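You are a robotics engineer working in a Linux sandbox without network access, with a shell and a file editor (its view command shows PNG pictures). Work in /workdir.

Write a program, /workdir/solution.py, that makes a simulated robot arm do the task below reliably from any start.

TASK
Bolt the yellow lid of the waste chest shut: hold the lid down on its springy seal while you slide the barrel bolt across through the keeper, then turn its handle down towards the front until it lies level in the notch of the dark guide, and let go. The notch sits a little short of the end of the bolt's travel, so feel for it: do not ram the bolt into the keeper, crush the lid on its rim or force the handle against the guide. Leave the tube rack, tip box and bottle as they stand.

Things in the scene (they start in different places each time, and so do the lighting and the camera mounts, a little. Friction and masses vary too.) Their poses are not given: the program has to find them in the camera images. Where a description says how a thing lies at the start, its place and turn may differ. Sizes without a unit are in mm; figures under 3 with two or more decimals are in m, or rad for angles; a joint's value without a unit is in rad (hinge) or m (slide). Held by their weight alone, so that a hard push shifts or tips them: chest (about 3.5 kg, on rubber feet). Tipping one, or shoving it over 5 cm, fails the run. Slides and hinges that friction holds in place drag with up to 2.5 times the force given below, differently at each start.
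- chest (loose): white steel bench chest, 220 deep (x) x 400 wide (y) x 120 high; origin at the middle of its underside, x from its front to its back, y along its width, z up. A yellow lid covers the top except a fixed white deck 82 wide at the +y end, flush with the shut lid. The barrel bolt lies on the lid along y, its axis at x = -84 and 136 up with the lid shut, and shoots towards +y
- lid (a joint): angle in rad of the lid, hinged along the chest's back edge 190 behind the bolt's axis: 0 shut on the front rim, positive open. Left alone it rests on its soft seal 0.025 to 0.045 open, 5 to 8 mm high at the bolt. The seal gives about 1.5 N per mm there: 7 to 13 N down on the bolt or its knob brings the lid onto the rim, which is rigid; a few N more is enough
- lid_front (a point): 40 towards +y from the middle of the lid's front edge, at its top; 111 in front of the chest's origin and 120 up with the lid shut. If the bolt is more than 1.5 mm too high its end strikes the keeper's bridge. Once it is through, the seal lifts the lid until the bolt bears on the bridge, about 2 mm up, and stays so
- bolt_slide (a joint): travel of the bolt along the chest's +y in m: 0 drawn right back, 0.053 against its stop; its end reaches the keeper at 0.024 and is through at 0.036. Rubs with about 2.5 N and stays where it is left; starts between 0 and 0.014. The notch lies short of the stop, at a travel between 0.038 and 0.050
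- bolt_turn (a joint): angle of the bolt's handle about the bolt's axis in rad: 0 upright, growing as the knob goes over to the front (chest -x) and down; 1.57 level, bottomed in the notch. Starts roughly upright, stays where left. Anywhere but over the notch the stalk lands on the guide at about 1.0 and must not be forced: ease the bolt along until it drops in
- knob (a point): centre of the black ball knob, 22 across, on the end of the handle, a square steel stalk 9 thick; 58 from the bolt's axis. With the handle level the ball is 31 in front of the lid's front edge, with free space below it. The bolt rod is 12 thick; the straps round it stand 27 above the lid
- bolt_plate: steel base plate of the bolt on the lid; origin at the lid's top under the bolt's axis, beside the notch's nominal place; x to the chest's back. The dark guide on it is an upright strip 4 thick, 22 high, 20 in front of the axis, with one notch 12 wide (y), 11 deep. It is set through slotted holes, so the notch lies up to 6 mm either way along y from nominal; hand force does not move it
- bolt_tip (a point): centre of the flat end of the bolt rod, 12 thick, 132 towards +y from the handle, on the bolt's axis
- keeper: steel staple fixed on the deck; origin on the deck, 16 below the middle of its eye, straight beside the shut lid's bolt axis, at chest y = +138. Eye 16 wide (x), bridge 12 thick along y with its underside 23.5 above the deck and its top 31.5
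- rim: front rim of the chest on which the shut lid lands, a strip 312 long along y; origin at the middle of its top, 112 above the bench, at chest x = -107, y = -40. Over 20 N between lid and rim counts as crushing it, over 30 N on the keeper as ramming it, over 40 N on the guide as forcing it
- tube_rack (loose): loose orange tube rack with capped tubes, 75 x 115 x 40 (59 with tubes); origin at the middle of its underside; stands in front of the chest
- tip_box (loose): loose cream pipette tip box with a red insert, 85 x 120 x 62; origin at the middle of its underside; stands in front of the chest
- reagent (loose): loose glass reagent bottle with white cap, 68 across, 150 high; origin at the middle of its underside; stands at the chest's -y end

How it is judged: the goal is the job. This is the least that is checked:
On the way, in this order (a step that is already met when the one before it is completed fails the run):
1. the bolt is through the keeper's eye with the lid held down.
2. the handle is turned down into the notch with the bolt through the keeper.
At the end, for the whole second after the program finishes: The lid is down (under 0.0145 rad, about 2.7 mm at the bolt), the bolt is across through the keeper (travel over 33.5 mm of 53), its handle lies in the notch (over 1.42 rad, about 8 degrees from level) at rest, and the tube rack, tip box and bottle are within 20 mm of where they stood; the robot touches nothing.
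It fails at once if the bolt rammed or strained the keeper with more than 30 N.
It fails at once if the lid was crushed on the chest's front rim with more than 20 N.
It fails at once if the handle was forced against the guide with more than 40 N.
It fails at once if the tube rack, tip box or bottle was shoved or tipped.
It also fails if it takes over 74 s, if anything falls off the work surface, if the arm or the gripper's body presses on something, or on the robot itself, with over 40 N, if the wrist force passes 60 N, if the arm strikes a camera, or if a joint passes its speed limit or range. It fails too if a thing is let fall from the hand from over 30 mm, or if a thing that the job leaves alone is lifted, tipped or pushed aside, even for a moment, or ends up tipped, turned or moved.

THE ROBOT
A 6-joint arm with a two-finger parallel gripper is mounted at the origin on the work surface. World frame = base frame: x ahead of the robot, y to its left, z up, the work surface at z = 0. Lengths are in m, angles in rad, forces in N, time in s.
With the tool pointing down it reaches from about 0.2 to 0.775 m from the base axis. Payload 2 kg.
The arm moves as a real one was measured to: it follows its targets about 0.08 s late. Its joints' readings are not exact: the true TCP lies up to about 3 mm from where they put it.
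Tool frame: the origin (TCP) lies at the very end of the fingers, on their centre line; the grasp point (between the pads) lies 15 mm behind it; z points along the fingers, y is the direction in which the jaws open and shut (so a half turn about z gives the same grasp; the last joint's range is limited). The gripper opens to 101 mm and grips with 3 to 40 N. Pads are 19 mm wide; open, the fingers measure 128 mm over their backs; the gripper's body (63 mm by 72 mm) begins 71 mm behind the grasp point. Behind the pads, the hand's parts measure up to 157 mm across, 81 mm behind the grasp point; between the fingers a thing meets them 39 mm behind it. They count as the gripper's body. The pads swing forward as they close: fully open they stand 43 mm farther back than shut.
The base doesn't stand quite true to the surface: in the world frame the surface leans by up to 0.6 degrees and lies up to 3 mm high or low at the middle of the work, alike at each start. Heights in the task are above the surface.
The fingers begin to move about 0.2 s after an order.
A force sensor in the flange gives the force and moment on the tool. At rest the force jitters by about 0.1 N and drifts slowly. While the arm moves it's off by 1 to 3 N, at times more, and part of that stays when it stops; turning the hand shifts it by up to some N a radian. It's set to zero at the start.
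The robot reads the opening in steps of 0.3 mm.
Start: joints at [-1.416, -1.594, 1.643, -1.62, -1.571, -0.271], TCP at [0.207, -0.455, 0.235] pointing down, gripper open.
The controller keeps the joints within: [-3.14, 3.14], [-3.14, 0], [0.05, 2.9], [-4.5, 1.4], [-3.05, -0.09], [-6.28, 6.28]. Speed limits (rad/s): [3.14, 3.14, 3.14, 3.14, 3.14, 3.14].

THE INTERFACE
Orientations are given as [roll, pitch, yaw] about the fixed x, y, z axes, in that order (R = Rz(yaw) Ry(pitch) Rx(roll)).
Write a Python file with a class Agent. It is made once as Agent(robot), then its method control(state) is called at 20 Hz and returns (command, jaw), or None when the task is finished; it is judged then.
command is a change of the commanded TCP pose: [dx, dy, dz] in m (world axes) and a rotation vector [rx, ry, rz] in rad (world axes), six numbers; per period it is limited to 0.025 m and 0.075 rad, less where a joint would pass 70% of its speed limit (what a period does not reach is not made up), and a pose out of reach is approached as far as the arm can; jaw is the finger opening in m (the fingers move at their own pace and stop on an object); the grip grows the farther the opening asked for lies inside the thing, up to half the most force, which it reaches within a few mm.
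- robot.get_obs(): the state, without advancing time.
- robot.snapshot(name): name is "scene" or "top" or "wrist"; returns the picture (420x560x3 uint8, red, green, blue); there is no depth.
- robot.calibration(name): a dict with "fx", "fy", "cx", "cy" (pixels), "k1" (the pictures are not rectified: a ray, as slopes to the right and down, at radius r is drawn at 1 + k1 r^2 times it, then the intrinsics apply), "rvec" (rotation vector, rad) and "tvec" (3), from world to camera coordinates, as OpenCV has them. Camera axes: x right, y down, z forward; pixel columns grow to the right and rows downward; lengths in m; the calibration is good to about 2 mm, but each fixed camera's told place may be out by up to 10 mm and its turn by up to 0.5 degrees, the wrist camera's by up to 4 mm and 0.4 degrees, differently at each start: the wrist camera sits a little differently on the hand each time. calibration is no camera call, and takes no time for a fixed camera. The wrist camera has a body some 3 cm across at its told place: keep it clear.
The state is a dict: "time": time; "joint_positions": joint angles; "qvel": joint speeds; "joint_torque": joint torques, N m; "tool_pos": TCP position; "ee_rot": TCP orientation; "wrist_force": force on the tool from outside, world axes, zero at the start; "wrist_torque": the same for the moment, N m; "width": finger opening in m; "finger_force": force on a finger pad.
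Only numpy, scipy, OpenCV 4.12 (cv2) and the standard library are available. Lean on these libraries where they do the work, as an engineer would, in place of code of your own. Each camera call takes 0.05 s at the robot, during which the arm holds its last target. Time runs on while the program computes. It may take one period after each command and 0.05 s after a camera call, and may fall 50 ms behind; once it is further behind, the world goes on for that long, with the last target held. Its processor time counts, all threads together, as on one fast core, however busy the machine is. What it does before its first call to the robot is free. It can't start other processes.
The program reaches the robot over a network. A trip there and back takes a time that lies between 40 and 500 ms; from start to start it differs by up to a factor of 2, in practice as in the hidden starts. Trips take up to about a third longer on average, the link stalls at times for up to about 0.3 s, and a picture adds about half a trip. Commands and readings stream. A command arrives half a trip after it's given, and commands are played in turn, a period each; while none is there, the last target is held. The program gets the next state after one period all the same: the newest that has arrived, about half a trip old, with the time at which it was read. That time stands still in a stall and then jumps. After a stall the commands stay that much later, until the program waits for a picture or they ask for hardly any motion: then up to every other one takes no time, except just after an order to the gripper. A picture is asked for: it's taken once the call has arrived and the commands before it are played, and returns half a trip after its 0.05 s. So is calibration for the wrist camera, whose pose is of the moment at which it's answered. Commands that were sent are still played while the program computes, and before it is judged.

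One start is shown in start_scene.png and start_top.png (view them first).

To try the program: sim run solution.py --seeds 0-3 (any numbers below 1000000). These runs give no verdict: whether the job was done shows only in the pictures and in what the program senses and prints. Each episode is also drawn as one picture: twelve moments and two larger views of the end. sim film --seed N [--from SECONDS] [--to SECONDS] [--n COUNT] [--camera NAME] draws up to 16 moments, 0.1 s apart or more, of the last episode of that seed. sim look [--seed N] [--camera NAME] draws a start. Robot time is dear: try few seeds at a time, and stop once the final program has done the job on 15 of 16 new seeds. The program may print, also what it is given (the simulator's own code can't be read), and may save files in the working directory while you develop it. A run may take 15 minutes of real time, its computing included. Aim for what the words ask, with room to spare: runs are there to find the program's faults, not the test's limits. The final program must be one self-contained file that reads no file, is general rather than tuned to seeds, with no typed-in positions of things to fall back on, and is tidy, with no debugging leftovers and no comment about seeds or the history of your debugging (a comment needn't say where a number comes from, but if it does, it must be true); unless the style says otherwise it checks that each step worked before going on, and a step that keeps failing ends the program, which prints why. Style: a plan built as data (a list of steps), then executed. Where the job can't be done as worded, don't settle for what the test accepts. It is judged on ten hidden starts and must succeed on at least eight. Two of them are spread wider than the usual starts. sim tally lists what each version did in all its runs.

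View /workdir/start_scene.png

View /workdir/start_top.png

```bash
cd /workdir; ls -la; sim --help; sim run --help; sim film --help; sim look --help; nproc; python3 -c "import cv2,scipy,numpy;print(cv2.__version__,scipy.__version__,numpy.__version__)"
```

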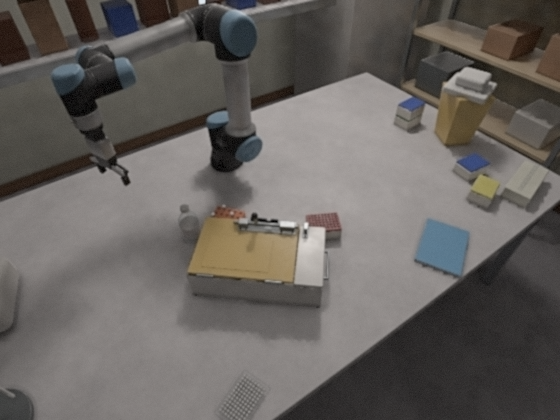

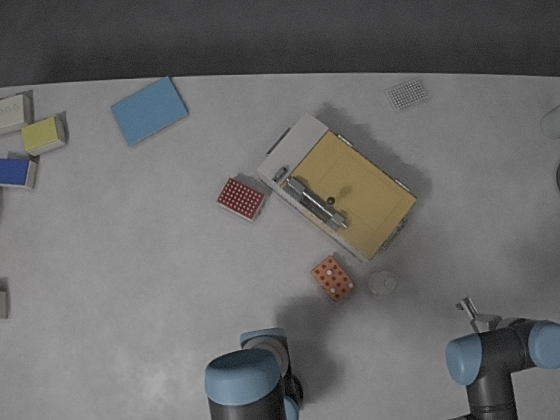

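```text
total 608
drwxr-xr-x  3 agent agent   4096 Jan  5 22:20 .
drwxr-xr-x 23 root  root    4096 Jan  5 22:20 ..
drwxr-xr-x  2 agent agent   4096 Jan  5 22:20 pics
-rw-r--r--  1 agent agent 298594 Jan  1  1970 start_scene.png
-rw-r--r--  1 agent agent 309421 Jan  1  1970 start_top.png
usage: sim [-h] {run,look,film,tally} ...

positional arguments:
  {run,look,film,tally}

options:
  -h, --help            show this help message and exit
usage: sim run [-h] [--seeds SEEDS] [--film] program

positional arguments:
  program

options:
  -h, --help     show this help message and exit
  --seeds SEEDS
  --film
usage: sim film [-h] [--seed SEED] [--from START] [--to STOP] [--n N]
                [--camera CAMERA]

options:
  -h, --help       show this help message and exit
  --seed SEED
  --from START
  --to STOP
  --n N
  --camera CAMERA
usage: sim look [-h] [--seed SEED] [--camera CAMERA]

options:
  -h, --help       show this help message and exit
  --seed SEED
  --camera CAMERA
4
4.12.0 1.16.1 2.3.5
```

```bash
cd /workdir; for s in 0 1 2 3 4 5 6 7; do sim look --seed $s --camera top; done; sim look --seed 0 --camera wrist; sim look --seed 0; ls pics; sim tally
```

```text
picture: /workdir/pics/look_1.png
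picture: /workdir/pics/look_2.png
picture: /workdir/pics/look_3.png
picture: /workdir/pics/look_4.png
picture: /workdir/pics/look_5.png
picture: /workdir/pics/look_6.png
picture: /workdir/pics/look_7.png
picture: /workdir/pics/look_8.png
picture: /workdir/pics/look_9.png
picture: /workdir/pics/look_10.png
look_1.png
look_10.png
look_2.png
look_3.png
look_4.png
look_5.png
look_6.png
look_7.png
look_8.png
look_9.png
no runs yet
```

```bash
cd /workdir; python3 -c "
import cv2,numpy as np
I=[cv2.imread(f'pics/look_{i}.png') for i in range(1,11)]
print([i.shape for i in I])
I=[cv2.resize(i,(560,420)) for i in I[:9]]
cv2.imwrite('m.png',np.vstack([np.hstack(I[i*3:i*3+3]) for i in range(3)]))"
```

View /workdir/m.png

```text
[(420, 560, 3), (420, 560, 3), (420, 560, 3), (420, 560, 3), (420, 560, 3), (420, 560, 3), (420, 560, 3), (420, 560, 3), (420, 560, 3), (420, 560, 3)]
```

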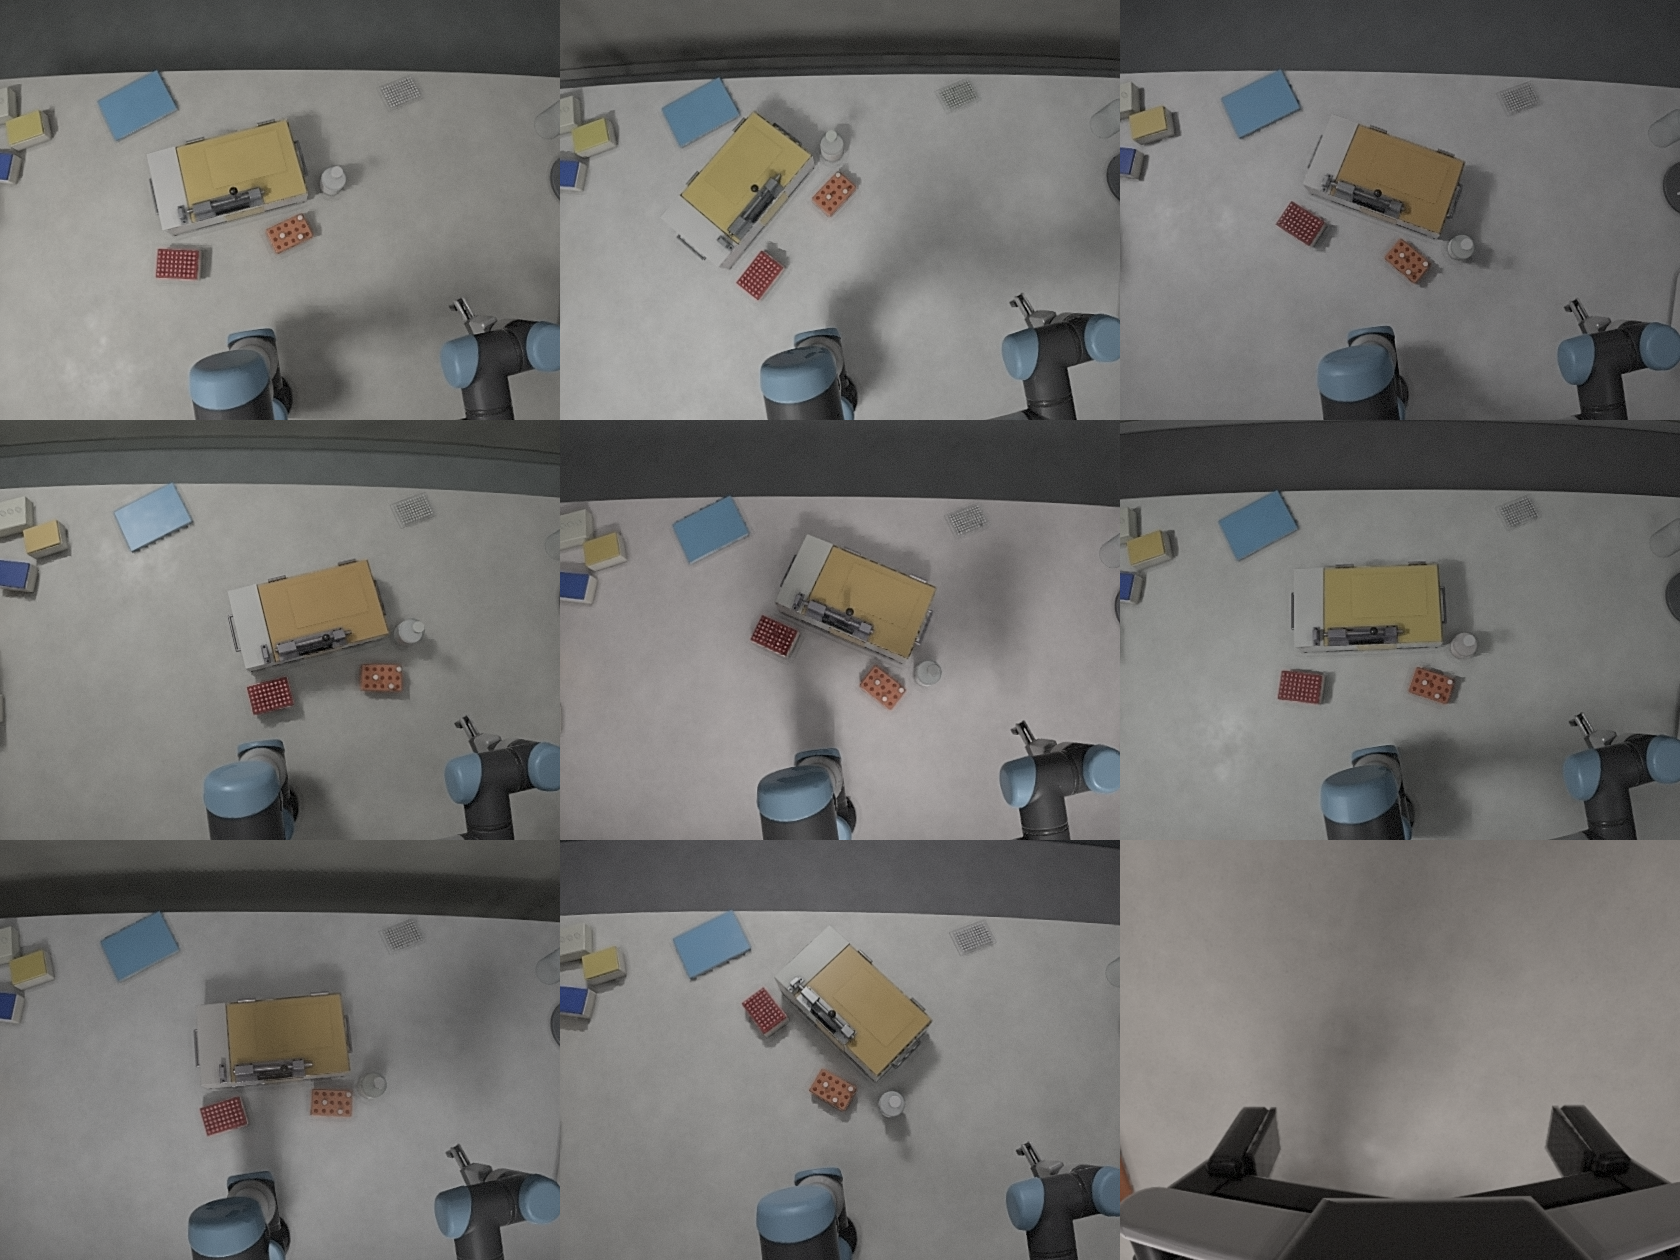

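```bash
cd /workdir; mkdir -p d; cat > ex1.py <<'E'
import numpy as np, cv2, pickle, time
from scipy.spatial.transform import Rotation as Rot
def rays(c,px):
    K=np.array([[c['fx'],0,c['cx']],[0,c['fy'],c['cy']],[0,0,1]])
    n=cv2.undistortPoints(np.asarray(px,float).reshape(-1,1,2),K,np.array([c['k1'],0,0,0])).reshape(-1,2)
    R=Rot.from_rotvec(np.ravel(c['rvec'])).as_matrix()
    return -R.T@np.ravel(c['tvec']), np.c_[n,np.ones(len(n))]@R
def plane(c,px,z):
    o,d=rays(c,px); return o+d*((z-o[2])/d[:,2])[:,None]
class Agent:
    def __init__(s,r): s.r=r; s.g=s.run(); s.jaw=0.05; s.D=[]; s.L=[]
    def control(s,st):
        s.st=st; s.L.append(st)
        return next(s.g,None)
    def snap(s,n):
        im=s.r.snapshot(n); c=s.r.calibration(n); s.D.append((n,im,c,s.r.get_obs())); return im,c
    def move(s,p,R,T):
        n=int(T*20); dp=p-s.p; dr=(R*s.R.inv()).as_rotvec()
        u=np.linspace(0,1,n+1); u=np.diff(u*u*(3-2*u))
        for k in u: yield np.r_[dp*k,dr*k],s.jaw
        s.p=p;s.R=R
        for k in range(8): yield np.zeros(6),s.jaw
    def run(s):
        print(s.st)
        s.p=np.array(s.st['tool_pos']); s.R=Rot.from_euler('xyz',s.st['ee_rot'])
        im,c=s.snap('top'); print(c); s.snap('scene'); _,w=s.snap('wrist'); print(w)
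        Rc=Rot.from_rotvec(np.ravel(w['rvec'])).inv(); oc=-Rc.apply(np.ravel(w['tvec']))
        ot=s.R.inv().apply(oc-s.p); print('cam in tool',ot,(s.R.inv()*Rc).as_matrix())
        h=cv2.cvtColor(cv2.GaussianBlur(im,(3,3),0),cv2.COLOR_RGB2HSV)
        m=cv2.inRange(h,(12,70,50),(35,255,255))
        cs,_=cv2.findContours(m,cv2.RETR_EXTERNAL,cv2.CHAIN_APPROX_NONE); k=max(cs,key=cv2.contourArea)
        P=plane(c,k,0.123)[:,:2]
        (cx,cy),(a,b),an=cv2.minAreaRect((P*1000).astype(np.float32)); print(cx,cy,a,b,an)
        yaw=np.radians(an+(90 if a>b else 0)); yaw=(yaw+np.pi/2)%np.pi-np.pi/2
        C=Rot.from_euler('z',yaw); o=np.array([cx,cy,0])/1000+C.apply([0,.041,0]); print(o,yaw)
        Rs=[C*Rot.from_euler('xyz',[np.pi,0,a]) for a in (0,np.pi)]
        print([(R*s.R.inv()).as_rotvec() for R in Rs])
        R=min(Rs,key=lambda R:(C.inv()*R).apply(ot)[0])
        for q,T in (([-.084,-.017,.30],4),([-.084,-.017,.24],1),([-.084,.02,.225],1),([-.13,.02,.2],1.5),([-.13,.02,.24],1),([-.04,.02,.24],1.5)):
            yield from s.move(o+C.apply(q),R,T)
            s.snap('wrist'); print(s.st['time'],s.st['joint_positions'],s.p-s.st['tool_pos'],s.st['wrist_force'])
        pickle.dump((s.D,s.L,o,yaw),open('d/ex1.pkl','wb'))
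E
sim run ex1.py --seeds 0; python3 -c "
import pickle,cv2,numpy as np
D=pickle.load(open('d/ex1.pkl','rb'))[0]
I=[d[1][...,::-1] for d in D[3:]]
cv2.imwrite('m.png',np.vstack([np.hstack(I[i*3:i*3+3]) for i in range(2)]))"
```

View /workdir/m.png

```text
seed 0: ran (15.52 s)
  peaks (forces smoothed over 0.04 s; joint_speed as a share of its limit): {'wrist_N': 0.48, 'joint_speed': 0.38}
  printed:
    {'time': 0.0, 'joint_positions': array([-1.4163  , -1.5939  ,  1.6434  , -1.6203  , -1.5708  , -0.271308]), 'qvel': array([ 0.0011606 , -0.00015964, -0.0016081 , -0.00102636, -0.00135526,
           -0.00019864]), 'joint_torque': array([ 2.11278416e-01, -2.17459941e+01, -2.24865233e+01, -2.43248134e+00,
            1.63236663e-03,  1.71636479e-02]), 'tool_pos': array([ 0.20652836, -0.45534534,  0.23499387]), 'ee_rot': array([ 3.14158813e+00, -2.55445470e-06, -1.14499200e+00]), 'wrist_force': array([0., 0., 0.]), 'wrist_torque': array([-8.06386705e-05, -1.13461186e-03,  6.86338511e-04]), 'finger_force': 0.0, 'width': 0.10082}
    {'fx': 438.31855115005675, 'fy': 438.31855115005675, 'cx': 282.4241330148647, 'cy': 208.6533799233617, 'k1': -0.13013615468186937, 'rvec': array([ 2.12375906, -2.14408457,  0.19446263]), 'tvec': array([-0.04504568,  0.53183509,  1.18899206])}
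    {'fx': 405.3884918146393, 'fy': 405.3884918146393, 'cx': 272.83950106300705, 'cy': 204.9804126019309, 'k1': -0.08606069116125753, 'rvec': array([-0.63596576,  2.94601537,  0.55398041]), 'tvec': array([0.00504221, 0.393472  , 0.59230583])}
    cam in tool [ 0.08169036 -0.00430486 -0.17402653] [[-7.25422930e-04 -9.31752643e-01 -3.63092944e-01]
     [ 9.99999447e-01 -3.99287824e-04 -9.73263315e-04]
     [ 7.61862075e-04 -3.63093449e-01  9.31752417e-01]]
    627.5399169921875 62.50511169433594 215.8785400390625 314.84808349609375 14.421245574951172
    [0.61732891 0.10221324 0.        ] 0.2516982175215605
    [array([5.62942297e-06, 3.80243405e-07, 1.39669022e+00]), array([ 3.98781034e-07, -5.90386863e-06, -1.74490244e+00])]
    4.9083 [-0.129408 -1.480836  1.360104 -1.450056 -1.5708    2.760492] [1.25751162e-06 2.49740145e-07 4.35287573e-06] [ 4.08656291 -8.16954064 -0.45960538]
    6.525 [-0.129408 -1.487064  1.52028  -1.604004 -1.570788  2.760492] [ 4.21668103e-07 -3.67719588e-06  5.09953047e-06] [ 4.48540709 -7.80312684 -0.09399263]
    8.1333 [-0.063192 -1.494024  1.566156 -1.642932 -1.570788  2.826696] [-6.11293758e-07 -8.44707261e-06 -2.79000464e-07] [ 4.95917164 -8.1384405  -0.22605784]
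    10.25 [-0.093012 -1.59942   1.738464 -1.709844 -1.5708    2.7969  ] [1.71423430e-06 2.09131784e-06 5.15730517e-07] [ 4.28260648 -8.0208225   0.53892208]
    11.8667 [-0.093012 -1.607712  1.643976 -1.607076 -1.5708    2.7969  ] [-5.54413681e-06  2.76838708e-06 -2.63981707e-06] [ 4.34700225 -7.83978785 -0.25964096]
    13.975 [-0.039168 -1.388916  1.408044 -1.589916 -1.5708    2.850732] [-1.75425036e-06 -1.87786148e-06  5.79059207e-06] [ 3.95418571 -8.08944599 -0.07239898]
seed 0 drawn, picture: /workdir/pics/film_1_0.png
1 run
```

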